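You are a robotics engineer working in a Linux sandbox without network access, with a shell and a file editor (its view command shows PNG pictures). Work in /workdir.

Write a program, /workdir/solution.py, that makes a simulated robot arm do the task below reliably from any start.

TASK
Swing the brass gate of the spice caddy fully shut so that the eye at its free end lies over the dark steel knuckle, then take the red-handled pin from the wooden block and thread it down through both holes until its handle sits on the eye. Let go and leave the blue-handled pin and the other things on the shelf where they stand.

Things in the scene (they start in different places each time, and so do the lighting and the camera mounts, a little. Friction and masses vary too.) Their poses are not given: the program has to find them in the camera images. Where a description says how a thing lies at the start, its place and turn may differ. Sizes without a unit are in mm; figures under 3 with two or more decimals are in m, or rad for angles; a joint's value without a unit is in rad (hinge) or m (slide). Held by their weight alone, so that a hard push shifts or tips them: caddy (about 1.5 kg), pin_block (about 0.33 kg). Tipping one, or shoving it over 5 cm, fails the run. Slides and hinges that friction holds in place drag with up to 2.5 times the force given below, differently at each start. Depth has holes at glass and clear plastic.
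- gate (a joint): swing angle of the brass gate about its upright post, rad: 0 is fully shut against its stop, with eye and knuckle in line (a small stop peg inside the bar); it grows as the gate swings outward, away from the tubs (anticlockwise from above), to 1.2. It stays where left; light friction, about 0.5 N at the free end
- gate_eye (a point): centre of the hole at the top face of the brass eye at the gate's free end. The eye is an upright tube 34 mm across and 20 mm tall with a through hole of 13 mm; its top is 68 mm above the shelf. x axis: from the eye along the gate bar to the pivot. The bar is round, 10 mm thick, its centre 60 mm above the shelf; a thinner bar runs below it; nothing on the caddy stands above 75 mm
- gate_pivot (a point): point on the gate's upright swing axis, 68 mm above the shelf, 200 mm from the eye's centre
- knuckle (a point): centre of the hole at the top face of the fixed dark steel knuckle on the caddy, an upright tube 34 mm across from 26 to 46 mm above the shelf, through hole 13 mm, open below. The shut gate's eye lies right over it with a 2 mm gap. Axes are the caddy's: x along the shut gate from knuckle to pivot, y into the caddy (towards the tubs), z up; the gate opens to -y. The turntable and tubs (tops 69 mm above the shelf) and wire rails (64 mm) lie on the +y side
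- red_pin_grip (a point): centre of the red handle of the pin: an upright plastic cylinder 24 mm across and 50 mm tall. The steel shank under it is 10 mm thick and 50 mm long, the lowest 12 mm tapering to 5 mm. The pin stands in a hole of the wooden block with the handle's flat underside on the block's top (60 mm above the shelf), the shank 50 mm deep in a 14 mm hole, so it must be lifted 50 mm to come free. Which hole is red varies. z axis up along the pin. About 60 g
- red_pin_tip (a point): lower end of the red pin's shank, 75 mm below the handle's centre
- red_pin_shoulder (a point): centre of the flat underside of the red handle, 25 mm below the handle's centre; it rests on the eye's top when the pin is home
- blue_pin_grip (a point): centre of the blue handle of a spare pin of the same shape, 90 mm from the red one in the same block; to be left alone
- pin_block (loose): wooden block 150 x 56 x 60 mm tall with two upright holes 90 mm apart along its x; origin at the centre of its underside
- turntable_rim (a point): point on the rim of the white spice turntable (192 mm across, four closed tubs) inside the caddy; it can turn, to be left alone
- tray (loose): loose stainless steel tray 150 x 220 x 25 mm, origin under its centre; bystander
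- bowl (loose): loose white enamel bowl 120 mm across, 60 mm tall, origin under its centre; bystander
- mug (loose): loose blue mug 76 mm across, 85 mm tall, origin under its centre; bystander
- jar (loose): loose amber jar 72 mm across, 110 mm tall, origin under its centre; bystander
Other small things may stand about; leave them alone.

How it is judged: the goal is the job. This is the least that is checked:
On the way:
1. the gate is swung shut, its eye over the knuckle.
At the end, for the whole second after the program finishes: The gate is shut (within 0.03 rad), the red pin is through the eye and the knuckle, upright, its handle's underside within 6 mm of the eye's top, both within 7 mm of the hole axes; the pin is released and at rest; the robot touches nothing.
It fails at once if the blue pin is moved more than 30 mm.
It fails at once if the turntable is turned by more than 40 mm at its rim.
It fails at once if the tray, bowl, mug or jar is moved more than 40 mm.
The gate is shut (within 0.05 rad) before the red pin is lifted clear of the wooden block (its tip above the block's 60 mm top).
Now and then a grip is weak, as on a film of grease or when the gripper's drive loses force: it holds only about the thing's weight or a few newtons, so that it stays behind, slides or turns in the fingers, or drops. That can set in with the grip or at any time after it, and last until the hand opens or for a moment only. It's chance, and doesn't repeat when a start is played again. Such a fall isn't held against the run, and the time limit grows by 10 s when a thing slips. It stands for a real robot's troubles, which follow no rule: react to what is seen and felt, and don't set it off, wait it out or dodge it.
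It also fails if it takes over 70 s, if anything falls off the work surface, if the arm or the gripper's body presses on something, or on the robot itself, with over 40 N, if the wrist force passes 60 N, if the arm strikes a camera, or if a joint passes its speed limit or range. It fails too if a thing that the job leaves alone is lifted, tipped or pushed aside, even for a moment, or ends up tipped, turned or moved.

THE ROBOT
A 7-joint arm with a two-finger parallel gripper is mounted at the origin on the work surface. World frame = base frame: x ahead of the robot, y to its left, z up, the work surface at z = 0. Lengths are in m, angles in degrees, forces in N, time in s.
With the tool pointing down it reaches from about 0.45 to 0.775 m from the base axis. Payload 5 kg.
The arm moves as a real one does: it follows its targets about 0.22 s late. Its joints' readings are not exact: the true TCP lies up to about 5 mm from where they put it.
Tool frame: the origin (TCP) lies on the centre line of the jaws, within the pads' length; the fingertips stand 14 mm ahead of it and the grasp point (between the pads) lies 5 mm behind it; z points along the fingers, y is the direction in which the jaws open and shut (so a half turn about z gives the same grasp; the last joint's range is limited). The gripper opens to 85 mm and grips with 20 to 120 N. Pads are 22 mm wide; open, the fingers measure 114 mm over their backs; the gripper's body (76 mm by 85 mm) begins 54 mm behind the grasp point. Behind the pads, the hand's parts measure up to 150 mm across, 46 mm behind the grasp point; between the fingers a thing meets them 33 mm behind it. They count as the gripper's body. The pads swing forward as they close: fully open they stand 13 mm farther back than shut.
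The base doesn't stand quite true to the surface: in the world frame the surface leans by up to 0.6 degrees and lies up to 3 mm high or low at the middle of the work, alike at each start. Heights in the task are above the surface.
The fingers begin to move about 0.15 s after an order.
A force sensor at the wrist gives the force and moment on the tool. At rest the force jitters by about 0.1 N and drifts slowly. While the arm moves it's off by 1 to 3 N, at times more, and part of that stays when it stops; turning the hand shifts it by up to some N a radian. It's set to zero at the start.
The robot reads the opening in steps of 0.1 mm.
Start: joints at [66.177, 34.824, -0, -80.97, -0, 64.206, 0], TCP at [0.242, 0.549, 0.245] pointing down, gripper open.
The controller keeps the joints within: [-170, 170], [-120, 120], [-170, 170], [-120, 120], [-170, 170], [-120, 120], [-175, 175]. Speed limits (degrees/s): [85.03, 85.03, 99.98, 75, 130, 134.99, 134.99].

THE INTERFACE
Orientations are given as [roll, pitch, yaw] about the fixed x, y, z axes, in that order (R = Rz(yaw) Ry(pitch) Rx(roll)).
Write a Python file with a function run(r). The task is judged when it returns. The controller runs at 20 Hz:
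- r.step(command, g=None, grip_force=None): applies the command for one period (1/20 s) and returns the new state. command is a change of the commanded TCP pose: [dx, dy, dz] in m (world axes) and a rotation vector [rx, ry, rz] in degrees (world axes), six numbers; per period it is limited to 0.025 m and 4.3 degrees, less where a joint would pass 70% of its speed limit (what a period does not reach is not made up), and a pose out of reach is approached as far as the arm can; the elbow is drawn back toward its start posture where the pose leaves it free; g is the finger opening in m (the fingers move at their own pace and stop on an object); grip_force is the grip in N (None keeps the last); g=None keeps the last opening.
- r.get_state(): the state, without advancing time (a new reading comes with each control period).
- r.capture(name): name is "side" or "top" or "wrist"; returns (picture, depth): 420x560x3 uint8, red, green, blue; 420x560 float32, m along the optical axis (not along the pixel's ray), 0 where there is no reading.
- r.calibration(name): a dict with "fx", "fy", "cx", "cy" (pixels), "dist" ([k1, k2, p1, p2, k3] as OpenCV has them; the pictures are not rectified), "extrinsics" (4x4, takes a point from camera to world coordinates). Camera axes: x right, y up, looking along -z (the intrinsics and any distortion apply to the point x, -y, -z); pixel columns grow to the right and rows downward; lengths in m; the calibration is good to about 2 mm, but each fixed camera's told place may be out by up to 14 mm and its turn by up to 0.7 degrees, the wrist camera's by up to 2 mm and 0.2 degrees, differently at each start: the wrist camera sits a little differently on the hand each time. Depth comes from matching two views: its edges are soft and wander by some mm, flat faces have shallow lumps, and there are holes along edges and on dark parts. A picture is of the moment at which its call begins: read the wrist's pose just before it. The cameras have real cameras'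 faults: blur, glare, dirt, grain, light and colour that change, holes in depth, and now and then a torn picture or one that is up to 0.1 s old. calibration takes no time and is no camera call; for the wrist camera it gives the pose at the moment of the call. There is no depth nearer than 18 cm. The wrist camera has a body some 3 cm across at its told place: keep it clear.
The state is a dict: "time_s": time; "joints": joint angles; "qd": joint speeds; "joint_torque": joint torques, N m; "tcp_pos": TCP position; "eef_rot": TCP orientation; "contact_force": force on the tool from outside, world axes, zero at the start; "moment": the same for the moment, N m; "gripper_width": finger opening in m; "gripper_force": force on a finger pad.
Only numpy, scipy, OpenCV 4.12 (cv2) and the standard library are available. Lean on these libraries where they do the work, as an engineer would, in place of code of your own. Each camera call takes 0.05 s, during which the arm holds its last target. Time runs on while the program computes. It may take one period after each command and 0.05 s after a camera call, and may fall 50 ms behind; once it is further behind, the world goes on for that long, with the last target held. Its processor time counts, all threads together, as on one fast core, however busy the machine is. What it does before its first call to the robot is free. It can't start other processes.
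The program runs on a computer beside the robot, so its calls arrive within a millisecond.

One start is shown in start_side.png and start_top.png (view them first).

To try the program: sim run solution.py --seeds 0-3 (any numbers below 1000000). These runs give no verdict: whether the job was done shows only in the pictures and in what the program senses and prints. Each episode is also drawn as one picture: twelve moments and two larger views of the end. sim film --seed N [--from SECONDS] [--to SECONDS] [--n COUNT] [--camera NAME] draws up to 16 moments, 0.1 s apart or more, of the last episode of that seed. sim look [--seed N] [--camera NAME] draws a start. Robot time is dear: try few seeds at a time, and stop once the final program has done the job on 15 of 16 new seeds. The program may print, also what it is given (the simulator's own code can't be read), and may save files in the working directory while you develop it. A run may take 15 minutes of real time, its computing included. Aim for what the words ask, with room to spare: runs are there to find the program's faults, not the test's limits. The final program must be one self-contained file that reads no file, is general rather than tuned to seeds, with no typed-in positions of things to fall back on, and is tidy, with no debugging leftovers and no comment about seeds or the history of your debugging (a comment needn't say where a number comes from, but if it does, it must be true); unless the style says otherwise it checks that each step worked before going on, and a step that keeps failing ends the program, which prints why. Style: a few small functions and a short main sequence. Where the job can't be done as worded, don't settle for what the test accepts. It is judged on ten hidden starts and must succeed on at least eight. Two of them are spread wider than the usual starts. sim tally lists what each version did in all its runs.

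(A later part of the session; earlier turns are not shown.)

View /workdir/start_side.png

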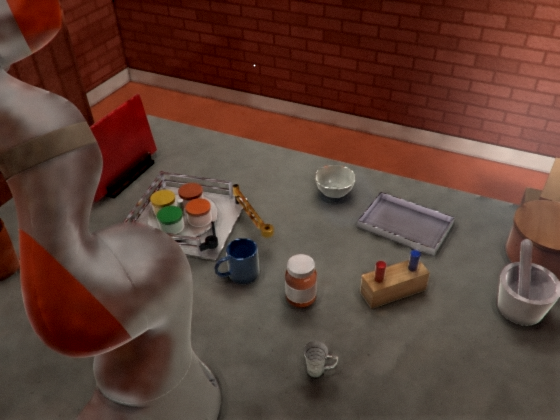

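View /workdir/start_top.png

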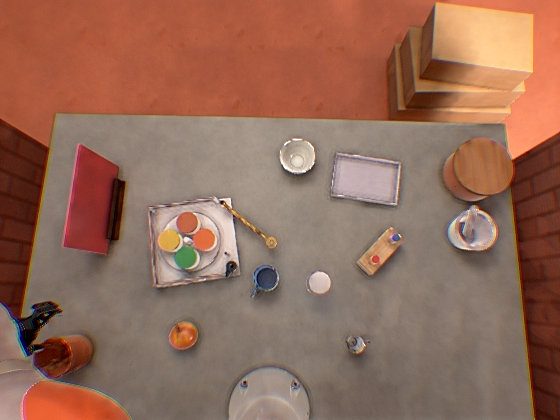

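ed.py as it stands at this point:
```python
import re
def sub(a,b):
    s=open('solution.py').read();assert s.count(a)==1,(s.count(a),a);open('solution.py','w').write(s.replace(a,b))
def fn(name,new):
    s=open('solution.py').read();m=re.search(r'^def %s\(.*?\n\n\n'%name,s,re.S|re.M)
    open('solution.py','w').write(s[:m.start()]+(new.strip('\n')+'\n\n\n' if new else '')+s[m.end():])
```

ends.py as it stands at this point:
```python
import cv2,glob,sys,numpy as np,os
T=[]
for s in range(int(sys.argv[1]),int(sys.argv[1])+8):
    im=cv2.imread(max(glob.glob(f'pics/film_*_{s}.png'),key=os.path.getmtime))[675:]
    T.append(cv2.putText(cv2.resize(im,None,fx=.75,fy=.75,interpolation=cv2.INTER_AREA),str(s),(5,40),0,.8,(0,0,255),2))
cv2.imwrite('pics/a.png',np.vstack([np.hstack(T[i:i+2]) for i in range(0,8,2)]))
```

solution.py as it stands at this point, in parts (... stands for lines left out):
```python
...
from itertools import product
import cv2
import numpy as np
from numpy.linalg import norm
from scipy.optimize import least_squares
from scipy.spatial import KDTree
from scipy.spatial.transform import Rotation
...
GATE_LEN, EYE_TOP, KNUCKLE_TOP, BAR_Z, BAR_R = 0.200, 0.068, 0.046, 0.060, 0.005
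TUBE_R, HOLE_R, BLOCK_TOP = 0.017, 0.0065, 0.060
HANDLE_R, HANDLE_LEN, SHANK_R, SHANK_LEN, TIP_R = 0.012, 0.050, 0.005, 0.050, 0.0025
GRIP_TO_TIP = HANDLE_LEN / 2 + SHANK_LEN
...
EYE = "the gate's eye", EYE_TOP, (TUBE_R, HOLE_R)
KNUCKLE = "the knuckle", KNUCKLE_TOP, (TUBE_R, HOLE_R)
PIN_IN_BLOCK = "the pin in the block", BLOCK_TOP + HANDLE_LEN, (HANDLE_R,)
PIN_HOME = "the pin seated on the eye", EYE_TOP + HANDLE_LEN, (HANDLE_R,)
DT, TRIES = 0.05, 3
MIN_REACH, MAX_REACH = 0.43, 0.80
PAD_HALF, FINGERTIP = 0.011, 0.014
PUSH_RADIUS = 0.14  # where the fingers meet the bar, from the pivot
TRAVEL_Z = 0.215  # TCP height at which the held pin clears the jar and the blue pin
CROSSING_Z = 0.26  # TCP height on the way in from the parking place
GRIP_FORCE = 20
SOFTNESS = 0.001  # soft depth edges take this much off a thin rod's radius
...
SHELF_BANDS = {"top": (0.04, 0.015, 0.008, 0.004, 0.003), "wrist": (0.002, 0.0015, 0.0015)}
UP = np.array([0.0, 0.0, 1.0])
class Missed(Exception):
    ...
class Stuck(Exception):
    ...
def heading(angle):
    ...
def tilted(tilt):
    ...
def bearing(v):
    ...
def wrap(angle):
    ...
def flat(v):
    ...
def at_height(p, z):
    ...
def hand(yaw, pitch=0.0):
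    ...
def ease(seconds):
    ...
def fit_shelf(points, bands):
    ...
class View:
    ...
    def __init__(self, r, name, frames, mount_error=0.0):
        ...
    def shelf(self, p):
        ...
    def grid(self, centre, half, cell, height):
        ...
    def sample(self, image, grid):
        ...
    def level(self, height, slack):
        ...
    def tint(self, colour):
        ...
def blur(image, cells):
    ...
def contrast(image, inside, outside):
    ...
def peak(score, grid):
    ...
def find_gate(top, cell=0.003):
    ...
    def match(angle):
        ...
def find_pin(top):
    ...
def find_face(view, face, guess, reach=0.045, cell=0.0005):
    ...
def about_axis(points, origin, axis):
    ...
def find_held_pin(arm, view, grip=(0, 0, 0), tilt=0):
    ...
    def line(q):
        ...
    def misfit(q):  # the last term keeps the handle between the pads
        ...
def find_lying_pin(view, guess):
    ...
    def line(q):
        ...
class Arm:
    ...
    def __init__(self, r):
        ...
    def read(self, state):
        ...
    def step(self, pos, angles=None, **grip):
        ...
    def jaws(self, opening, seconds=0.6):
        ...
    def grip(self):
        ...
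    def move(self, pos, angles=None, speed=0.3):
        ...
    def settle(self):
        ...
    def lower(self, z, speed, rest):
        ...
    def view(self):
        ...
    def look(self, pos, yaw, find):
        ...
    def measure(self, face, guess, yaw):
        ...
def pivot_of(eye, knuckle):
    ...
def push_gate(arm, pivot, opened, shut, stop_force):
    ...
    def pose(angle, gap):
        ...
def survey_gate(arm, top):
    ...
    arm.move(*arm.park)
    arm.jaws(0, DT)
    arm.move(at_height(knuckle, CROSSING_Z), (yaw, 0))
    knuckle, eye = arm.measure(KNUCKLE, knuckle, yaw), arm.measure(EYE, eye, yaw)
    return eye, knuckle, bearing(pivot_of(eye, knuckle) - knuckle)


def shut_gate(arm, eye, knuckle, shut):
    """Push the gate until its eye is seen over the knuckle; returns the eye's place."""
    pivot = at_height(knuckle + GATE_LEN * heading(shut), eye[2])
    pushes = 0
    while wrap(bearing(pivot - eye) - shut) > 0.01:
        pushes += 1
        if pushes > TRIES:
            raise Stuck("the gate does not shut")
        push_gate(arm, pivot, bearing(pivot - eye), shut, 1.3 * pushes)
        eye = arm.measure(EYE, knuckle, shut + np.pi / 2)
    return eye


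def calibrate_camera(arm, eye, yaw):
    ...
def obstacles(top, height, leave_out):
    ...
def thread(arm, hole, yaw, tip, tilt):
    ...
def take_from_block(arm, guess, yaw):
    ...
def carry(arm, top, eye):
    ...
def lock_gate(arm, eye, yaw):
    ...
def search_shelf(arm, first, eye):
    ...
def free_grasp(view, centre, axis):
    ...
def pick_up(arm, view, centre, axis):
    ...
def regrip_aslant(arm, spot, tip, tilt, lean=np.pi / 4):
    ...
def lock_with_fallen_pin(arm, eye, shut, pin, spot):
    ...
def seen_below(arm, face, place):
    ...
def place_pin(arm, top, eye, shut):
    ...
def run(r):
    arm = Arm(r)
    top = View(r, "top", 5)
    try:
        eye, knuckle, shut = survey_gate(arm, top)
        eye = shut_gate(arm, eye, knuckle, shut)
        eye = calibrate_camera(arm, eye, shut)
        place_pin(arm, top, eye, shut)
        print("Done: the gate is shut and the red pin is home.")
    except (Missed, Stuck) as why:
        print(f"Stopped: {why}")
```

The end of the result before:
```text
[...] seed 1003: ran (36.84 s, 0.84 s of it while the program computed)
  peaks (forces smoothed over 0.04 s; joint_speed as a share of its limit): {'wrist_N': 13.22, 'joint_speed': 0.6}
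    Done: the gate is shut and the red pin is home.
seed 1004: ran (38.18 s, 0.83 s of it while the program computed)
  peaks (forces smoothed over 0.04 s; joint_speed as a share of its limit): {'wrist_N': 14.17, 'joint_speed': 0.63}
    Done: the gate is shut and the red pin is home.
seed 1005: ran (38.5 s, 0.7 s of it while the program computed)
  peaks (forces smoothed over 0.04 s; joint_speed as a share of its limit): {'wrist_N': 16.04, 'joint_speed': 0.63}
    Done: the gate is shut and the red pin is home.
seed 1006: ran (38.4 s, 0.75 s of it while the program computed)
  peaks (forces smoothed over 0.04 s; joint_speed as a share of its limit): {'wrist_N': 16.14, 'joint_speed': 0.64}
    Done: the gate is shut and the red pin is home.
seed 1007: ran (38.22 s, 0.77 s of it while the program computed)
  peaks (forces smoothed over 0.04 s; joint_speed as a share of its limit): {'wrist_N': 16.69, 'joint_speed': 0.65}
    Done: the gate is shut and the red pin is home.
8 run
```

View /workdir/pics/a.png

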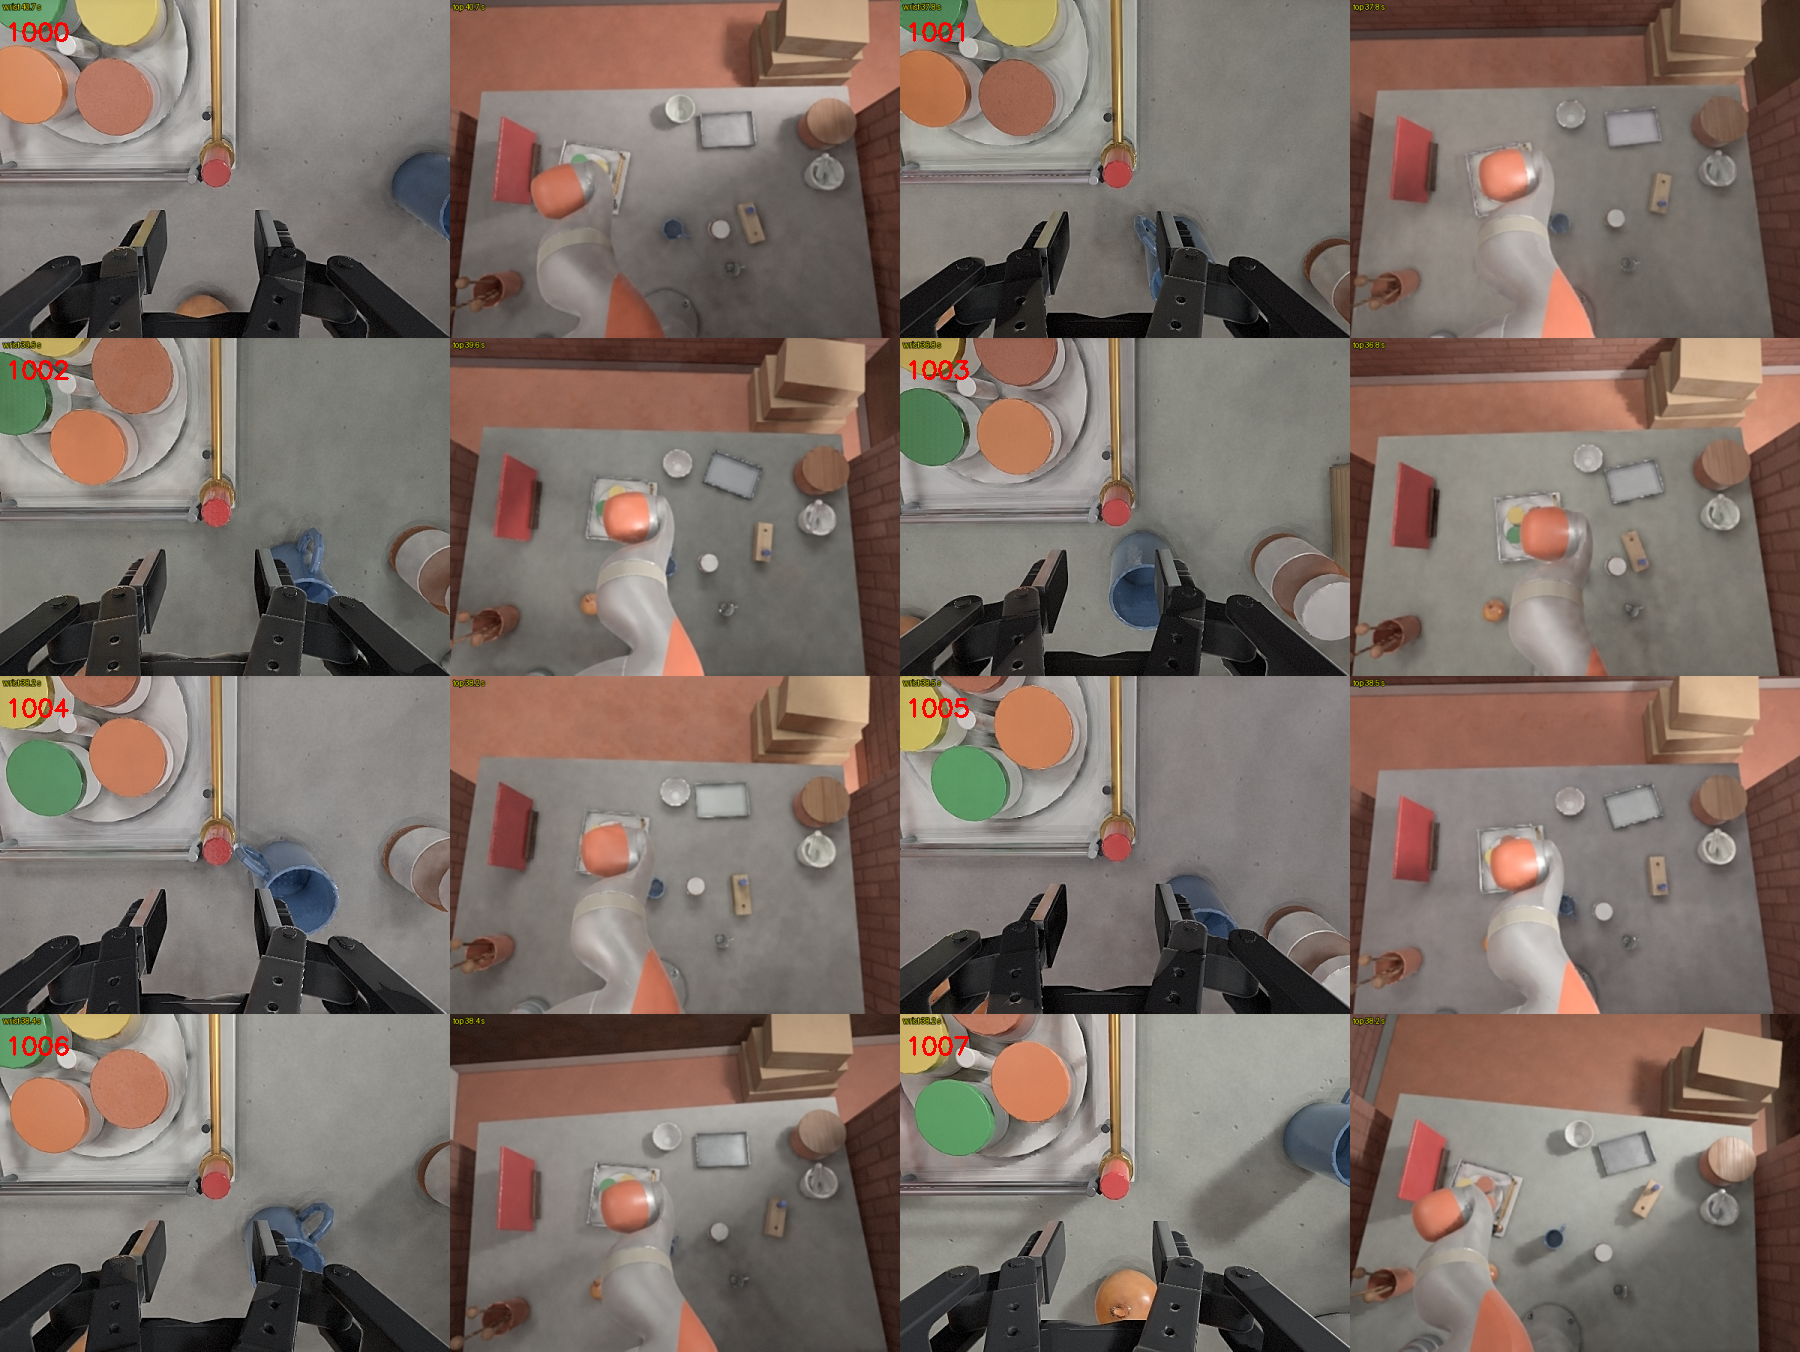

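```bash
cd /workdir; sim run solution.py --seeds 1008-1015 | grep -v -e drawn -e printed:; python3 ends.py 1008; sim tally | tail -20
```

View /workdir/pics/a.png

```text
seed 1008: ran (40.66 s, 0.76 s of it while the program computed)
  peaks (forces smoothed over 0.04 s; joint_speed as a share of its limit): {'wrist_N': 15.7, 'joint_speed': 0.69}
    Done: the gate is shut and the red pin is home.
seed 1009: ran (38.86 s, 0.61 s of it while the program computed)
  peaks (forces smoothed over 0.04 s; joint_speed as a share of its limit): {'wrist_N': 13.72, 'joint_speed': 0.7}
    Done: the gate is shut and the red pin is home.
seed 1010: ran (38.45 s, 0.85 s of it while the program computed)
  peaks (forces smoothed over 0.04 s; joint_speed as a share of its limit): {'wrist_N': 11.96, 'joint_speed': 0.68}
    Done: the gate is shut and the red pin is home.
seed 1011: ran (36.73 s, 0.72 s of it while the program computed)
  peaks (forces smoothed over 0.04 s; joint_speed as a share of its limit): {'wrist_N': 13.55, 'joint_speed': 0.6}
    Done: the gate is shut and the red pin is home.
seed 1012: ran (37.05 s, 0.65 s of it while the program computed)
  peaks (forces smoothed over 0.04 s; joint_speed as a share of its limit): {'wrist_N': 15.95, 'joint_speed': 0.62}
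    Done: the gate is shut and the red pin is home.
seed 1013: ran (38.83 s, 0.68 s of it while the program computed)
  peaks (forces smoothed over 0.04 s; joint_speed as a share of its limit): {'wrist_N': 9.97, 'joint_speed': 0.61}
    Done: the gate is shut and the red pin is home.
seed 1014: ran (38.67 s, 0.92 s of it while the program computed)
  peaks (forces smoothed over 0.04 s; joint_speed as a share of its limit): {'wrist_N': 15.54, 'joint_speed': 0.68}
    Done: the gate is shut and the red pin is home.
seed 1015: ran (36.78 s, 0.83 s of it while the program computed)
  peaks (forces smoothed over 0.04 s; joint_speed as a share of its limit): {'wrist_N': 13.31, 'joint_speed': 0.55}
    Done: the gate is shut and the red pin is home.
8 run
versions 1-1: 8 runs
version 2, p.py: 2 runs, on seeds 1-2; peak wrist force 2 N, highest fall 0 mm, largest shift of a thing to be left alone 0 mm
version 3, p.py: 3 runs, on seeds 0-2; peak wrist force 29 N, highest fall 0 mm, largest shift of a thing to be left alone 3 mm
version 4, p.py: 6 runs, on seeds 3-8; peak wrist force 51 N, highest fall 0 mm, largest shift of a thing to be left alone 3 mm
version 5, dump.py: 24 runs, on seeds 4-27; peak wrist force 0 N, highest fall 0 mm, largest shift of a thing to be left alone 0 mm
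version 6, p.py: 4 runs, on seeds 5,11,22-23; peak wrist force 47 N, highest fall 0 mm, largest shift of a thing to be left alone 0 mm
version 7, p.py: 3 runs, on seeds 9-10,12; peak wrist force 26 N, highest fall 107 mm, largest shift of a thing to be left alone 0 mm
version 8, p.py: 3 runs, on seeds 10,14,17; peak wrist force 15 N, highest fall 115 mm, largest shift of a thing to be left alone 0 mm
version 9, p.py: 2 runs, on seeds 14,19; peak wrist force 22 N, highest fall 95 mm, largest shift of a thing to be left alone 0 mm
version 10, p2.py: 6 runs, on seeds 30-35; peak wrist force 14 N, highest fall 0 mm, largest shift of a thing to be left alone 0 mm
version 11, p.py: 1 runs, on seeds 35; peak wrist force 3 N, highest fall 0 mm, largest shift of a thing to be left alone 0 mm
version 12, p.py: 1 runs, on seeds 35; peak wrist force 12 N, highest fall 0 mm, largest shift of a thing to be left alone 0 mm
version 13, solution.py as it stands: 16 runs, on seeds 1000-1015; peak wrist force 17 N, highest fall 0 mm, largest shift of a thing to be left alone 84 mm
```

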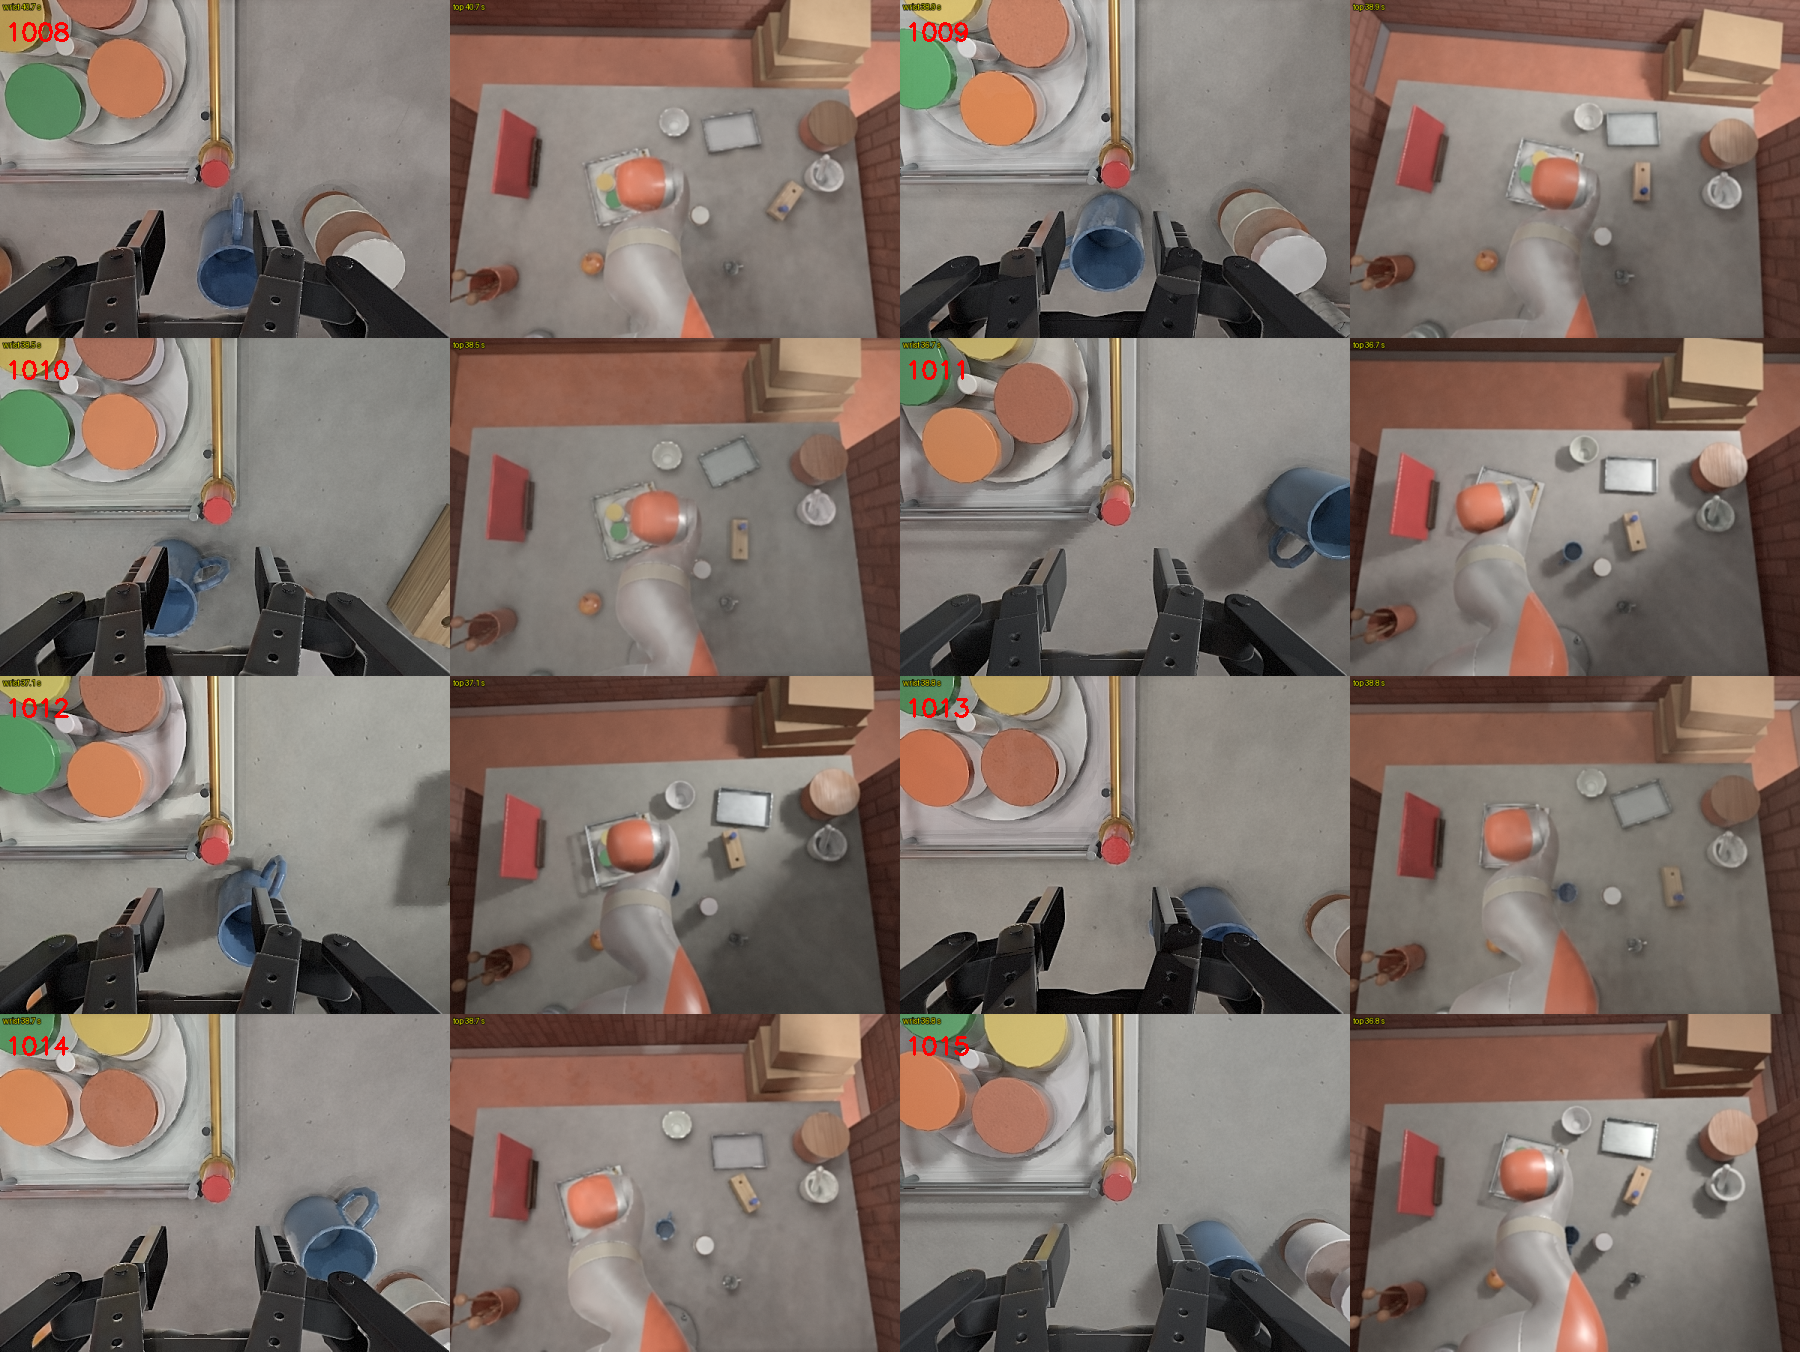

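```bash
cd /workdir; sim film --seed 1004 --from 4 --to 15 --n 12 --camera wrist; cp $(ls -t pics/part*.png | head -1) pics/b.png
cat > se.py <<'E'
import cv2,glob,sys,numpy as np,os
T=[]
for s in range(int(sys.argv[1]),int(sys.argv[1])+16):
    im=cv2.imread(max(glob.glob(f'pics/film_*_{s}.png'),key=os.path.getmtime))
    a,b=im[40:225,60:300],im[490:675,960:1200]
    T.append(cv2.putText(cv2.resize(np.hstack([a,b,cv2.absdiff(a,b)*2]),None,fx=1.2,fy=1.2),str(s),(5,20),0,.7,(0,255,255),2))
cv2.imwrite('pics/a.png',np.vstack([np.hstack(T[i:i+2]) for i in range(0,16,2)]))
E
python3 se.py 1000
```

View /workdir/pics/a.png

View /workdir/pics/b.png

```text
picture: /workdir/pics/part_3_1004.png
```

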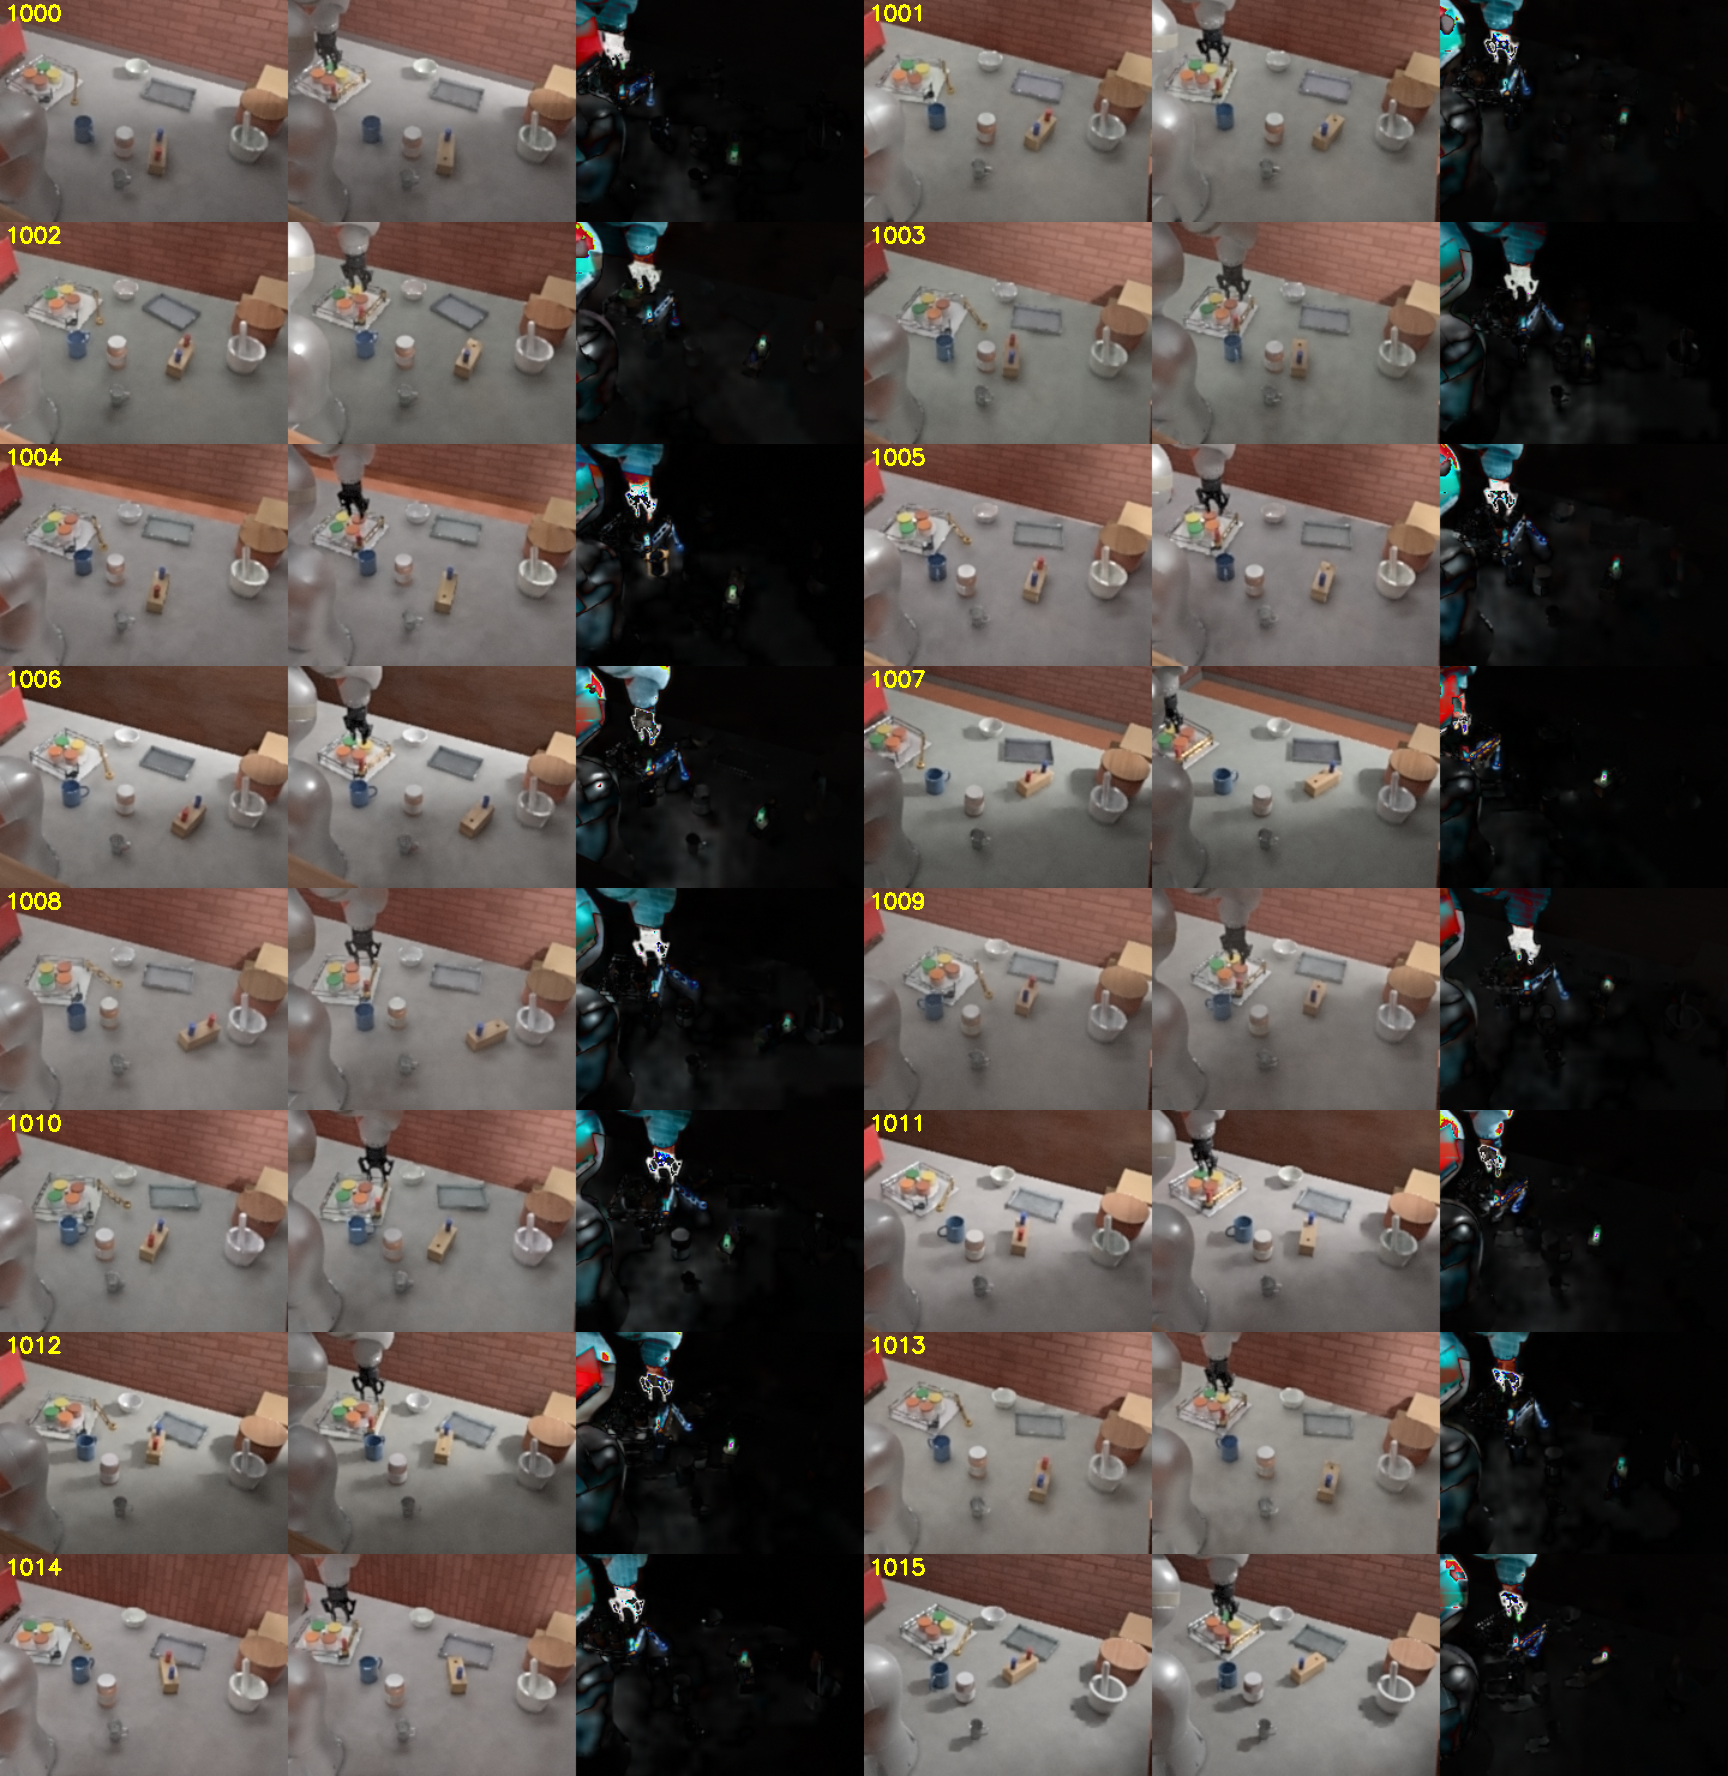

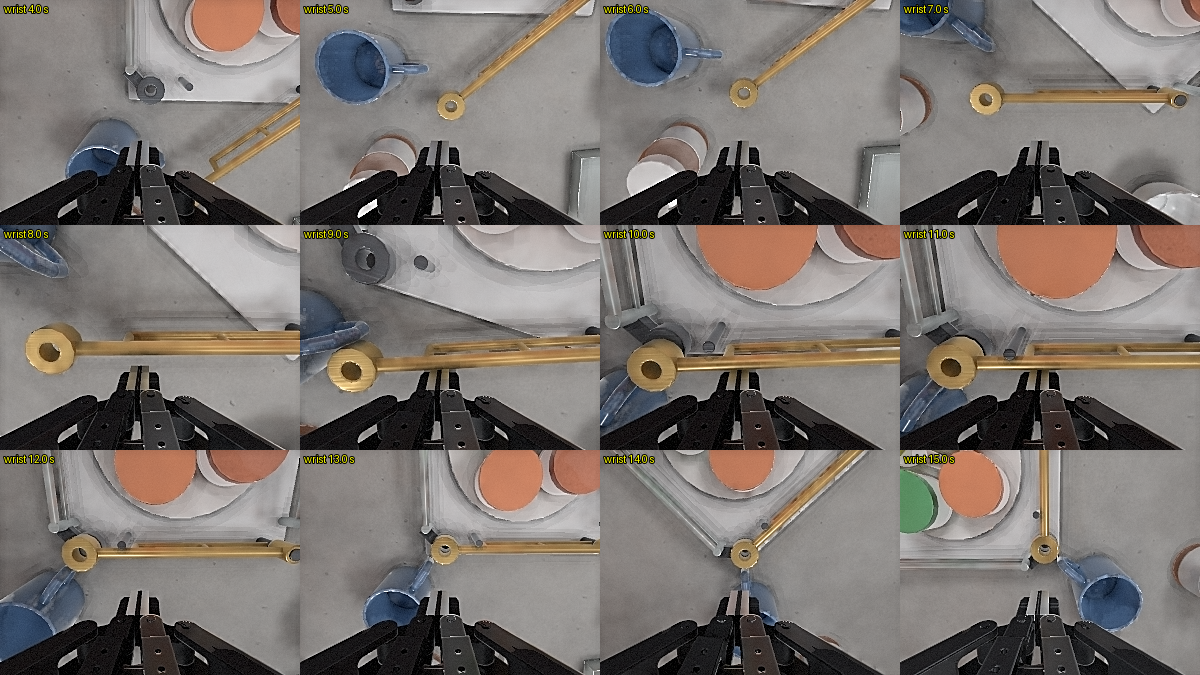

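```bash
cd /workdir; cat > e7.py <<'E'
from ed import *
sub('''def shut_gate(''','''def check_swing(arm, eye, knuckle, shut):
    """Stop if something stands in the sector that the gate has to sweep."""
    pivot, yaw = pivot_of(eye, knuckle), shut + np.pi / 2
    above = at_height((eye + knuckle) / 2 - 0.02 * heading(yaw), 0.24)
    p = arm.look(above, yaw, lambda view: view.points[view.height > KNUCKLE_TOP + 0.003]) - pivot
    beyond_knuckle = p @ heading(yaw) < -TUBE_R - 0.005
    before_gate = p @ heading(bearing(pivot - eye) + np.pi / 2) > TUBE_R + 0.005
    if (beyond_knuckle & before_gate & (flat(p) < GATE_LEN + TUBE_R)).sum() > 20:
        raise Stuck("something stands in the gate's swing, and shutting the gate would push it aside")


def shut_gate(''')
sub('''        eye = shut_gate(arm, eye, knuckle, shut)
''','''        check_swing(arm, eye, knuckle, shut)
        eye = shut_gate(arm, eye, knuckle, shut)
''')
E
python3 e7.py
python3 - <<'E'
s=open('/workdir/solution.py').read()
s=s.replace("    if (beyond_knuckle &","    q=np.sort(flat(p)[beyond_knuckle&before_gate]);print((q<.217).sum(),(q[:60:10]*1e3).round(1))\n    if (beyond_knuckle &").replace("        eye = shut_gate(arm, eye, knuckle, shut)\n","        return print('clear')\n")
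open('/workdir/p.py','w').write(s)
E
sim run p.py --seeds 1004,1012,11,17,6 | grep -v -e drawn -e printed: -e peaks
```

```text
seed 1004: ran (8.32 s, 0.92 s of it while the program computed)
    336 [200.3 201.1 201.7 202.2 202.7 203.2]
    Stopped: something stands in the gate's swing, and shutting the gate would push it aside
seed 1012: ran (8.09 s, 0.59 s of it while the program computed)
    0 [240.3 241.2 241.7 242.3 242.8 243.2]
    clear
seed 11: ran (8.35 s, 1.2 s of it while the program computed)
    0 [239.1 239.2 239.3 239.4 239.5 239.6]
    clear
seed 17: ran (7.98 s, 0.68 s of it while the program computed)
    0 [235.6 236.7 237.2 237.6 238.1 238.6]
    clear
seed 6: ran (8.12 s, 0.82 s of it while the program computed)
    0 [247.  247.3 247.4 247.4 247.5 247.6]
    clear
5 run
```

```bash
cd /workdir; sim run solution.py --seeds 2000-2007 | grep -v -e drawn -e printed:; python3 ends.py 2000; sim tally | tail -1
```

View /workdir/pics/a.png

```text
seed 2000: ran (38.72 s, 0.67 s of it while the program computed)
  peaks (forces smoothed over 0.04 s; joint_speed as a share of its limit): {'wrist_N': 10.76, 'joint_speed': 0.6}
    Done: the gate is shut and the red pin is home.
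seed 2001: ran (39.72 s, 1.02 s of it while the program computed)
  peaks (forces smoothed over 0.04 s; joint_speed as a share of its limit): {'wrist_N': 16.02, 'joint_speed': 0.69}
    Done: the gate is shut and the red pin is home.
seed 2002: ran (39.85 s, 0.6 s of it while the program computed)
  peaks (forces smoothed over 0.04 s; joint_speed as a share of its limit): {'wrist_N': 12.7, 'joint_speed': 0.66}
    Done: the gate is shut and the red pin is home.
seed 2003: ran (58.94 s, 0.74 s of it while the program computed)
  peaks (forces smoothed over 0.04 s; joint_speed as a share of its limit): {'wrist_N': 14.33, 'joint_speed': 0.66}
    Setback: the pin slid in the fingers and was put back
    Done: the gate is shut and the red pin is home.
seed 2004: ran (38.06 s, 0.86 s of it while the program computed)
  peaks (forces smoothed over 0.04 s; joint_speed as a share of its limit): {'wrist_N': 11.32, 'joint_speed': 0.68}
    Done: the gate is shut and the red pin is home.
seed 2005: ran (38.38 s, 0.68 s of it while the program computed)
  peaks (forces smoothed over 0.04 s; joint_speed as a share of its limit): {'wrist_N': 10.52, 'joint_speed': 0.64}
    Done: the gate is shut and the red pin is home.
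seed 2006: ran (52.4 s, 1.15 s of it while the program computed)
  peaks (forces smoothed over 0.04 s; joint_speed as a share of its limit): {'wrist_N': 13.19, 'joint_speed': 0.59}
    Setback: the pin is not in the fingers
    Setback: the pin is not in the fingers
    Done: the gate is shut and the red pin is home.
seed 2007: ran (37.44 s, 0.89 s of it while the program computed)
  peaks (forces smoothed over 0.04 s; joint_speed as a share of its limit): {'wrist_N': 13.08, 'joint_speed': 0.61}
    Done: the gate is shut and the red pin is home.
8 run
version 15, solution.py as it stands: 8 runs, on seeds 2000-2007; peak wrist force 16 N, highest fall 48 mm, largest shift of a thing to be left alone 0 mm
```

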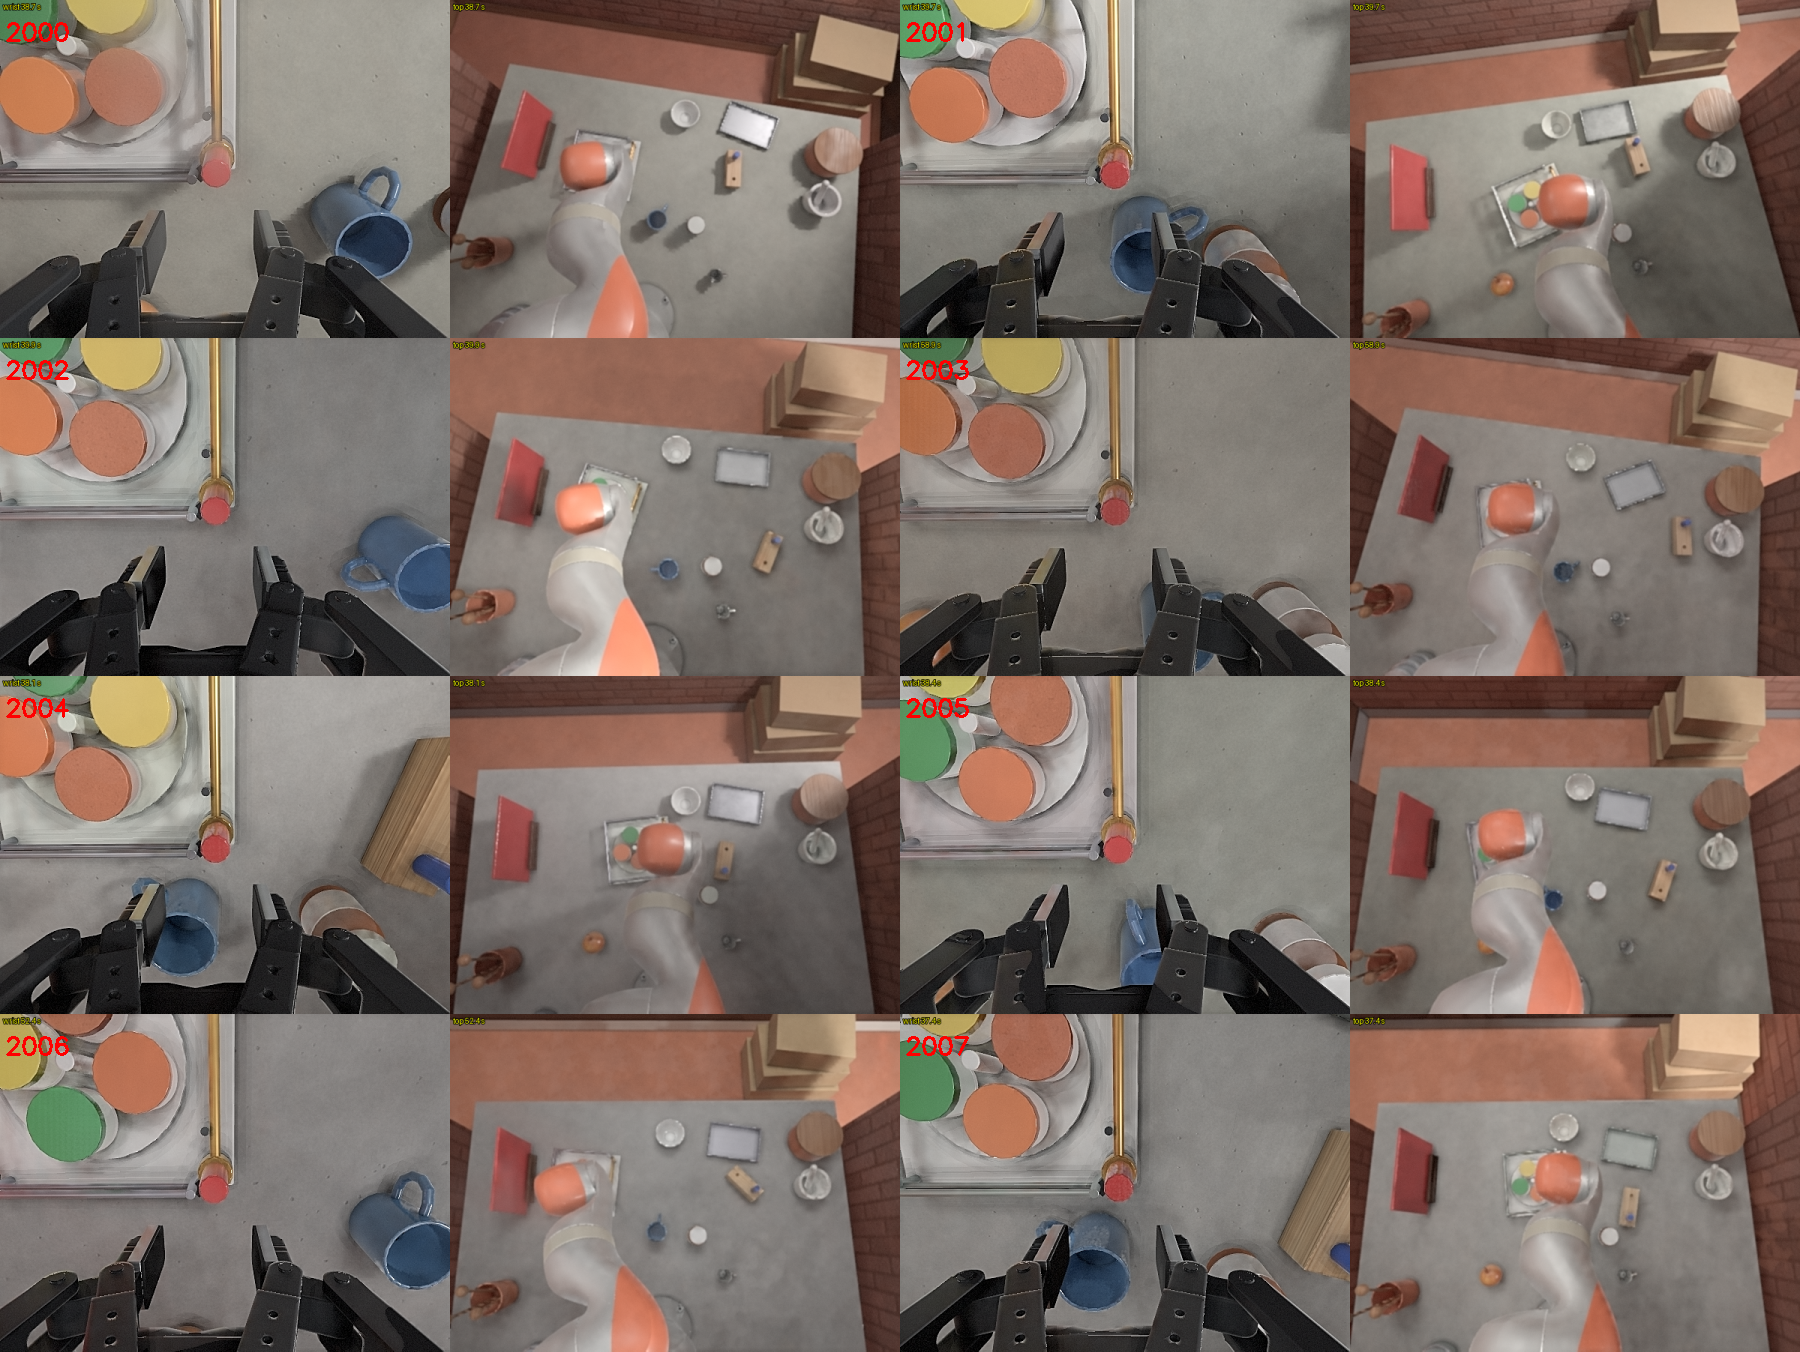

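```bash
cd /workdir; sim run solution.py --seeds 2008-2015 | grep -v -e drawn -e printed:; python3 ends.py 2008; sim tally | tail -1
```

View /workdir/pics/a.png

```text
seed 2008: ran (39.39 s, 0.84 s of it while the program computed)
  peaks (forces smoothed over 0.04 s; joint_speed as a share of its limit): {'wrist_N': 11.57, 'joint_speed': 0.69}
    Done: the gate is shut and the red pin is home.
seed 2009: ran (38.07 s, 0.67 s of it while the program computed)
  peaks (forces smoothed over 0.04 s; joint_speed as a share of its limit): {'wrist_N': 10.53, 'joint_speed': 0.61}
    Done: the gate is shut and the red pin is home.
seed 2010: ran (41.29 s, 0.64 s of it while the program computed)
  peaks (forces smoothed over 0.04 s; joint_speed as a share of its limit): {'wrist_N': 11.72, 'joint_speed': 0.67}
    Done: the gate is shut and the red pin is home.
seed 2011: ran (38.53 s, 0.63 s of it while the program computed)
  peaks (forces smoothed over 0.04 s; joint_speed as a share of its limit): {'wrist_N': 10.03, 'joint_speed': 0.61}
    Done: the gate is shut and the red pin is home.
seed 2012: ran (41.61 s, 1.36 s of it while the program computed)
  peaks (forces smoothed over 0.04 s; joint_speed as a share of its limit): {'wrist_N': 13.94, 'joint_speed': 0.65}
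    Done: the gate is shut and the red pin is home.
seed 2013: ran (38.88 s, 0.88 s of it while the program computed)
  peaks (forces smoothed over 0.04 s; joint_speed as a share of its limit): {'wrist_N': 10.68, 'joint_speed': 0.66}
    Done: the gate is shut and the red pin is home.
seed 2014: ran (38.64 s, 0.99 s of it while the program computed)
  peaks (forces smoothed over 0.04 s; joint_speed as a share of its limit): {'wrist_N': 12.52, 'joint_speed': 0.56}
    Done: the gate is shut and the red pin is home.
seed 2015: ran (39.0 s, 0.65 s of it while the program computed)
  peaks (forces smoothed over 0.04 s; joint_speed as a share of its limit): {'wrist_N': 13.76, 'joint_speed': 0.7}
    Done: the gate is shut and the red pin is home.
8 run
version 15, solution.py as it stands: 16 runs, on seeds 2000-2015; peak wrist force 16 N, highest fall 48 mm, largest shift of a thing to be left alone 0 mm
```

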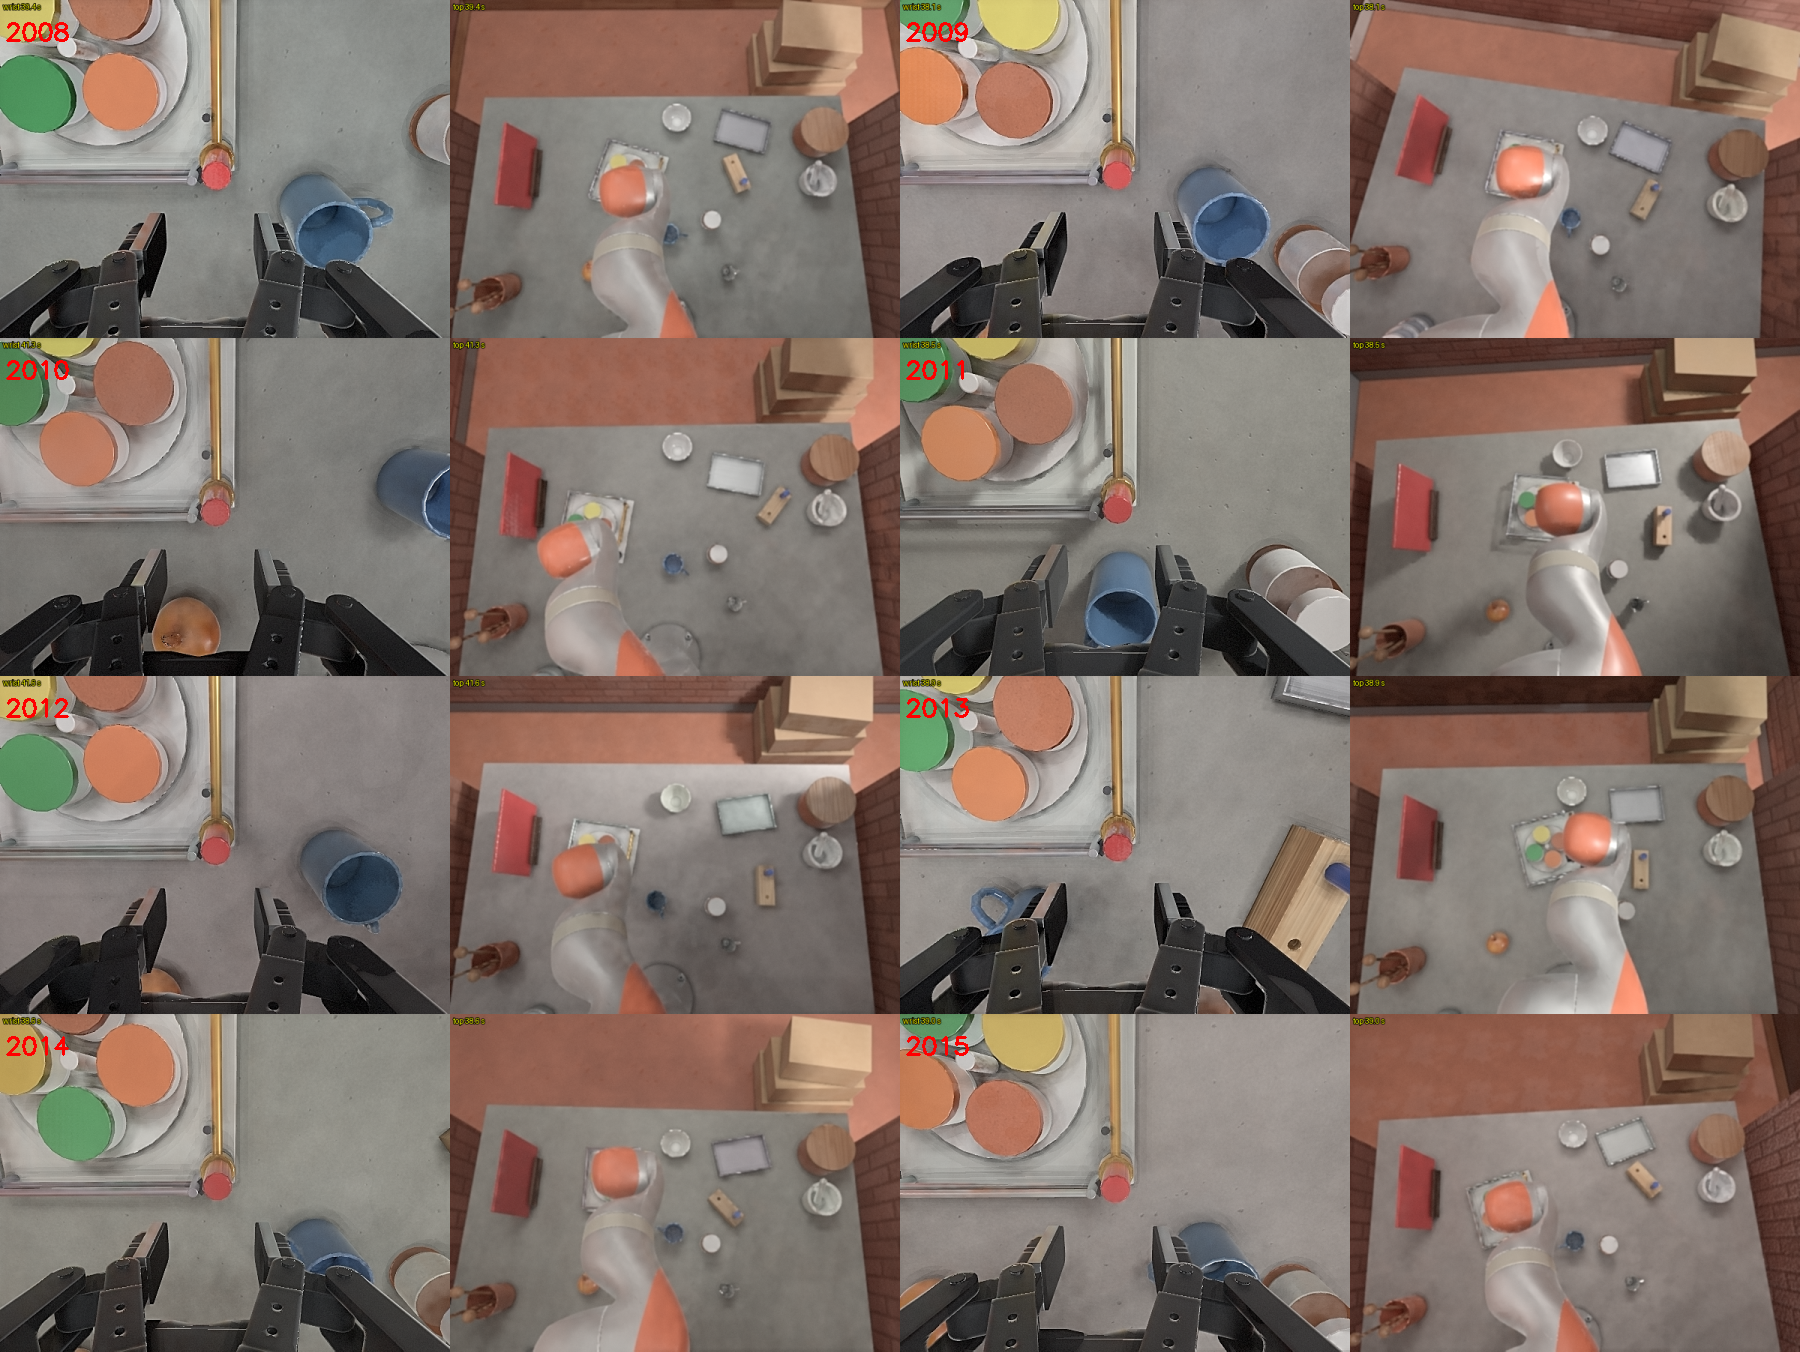

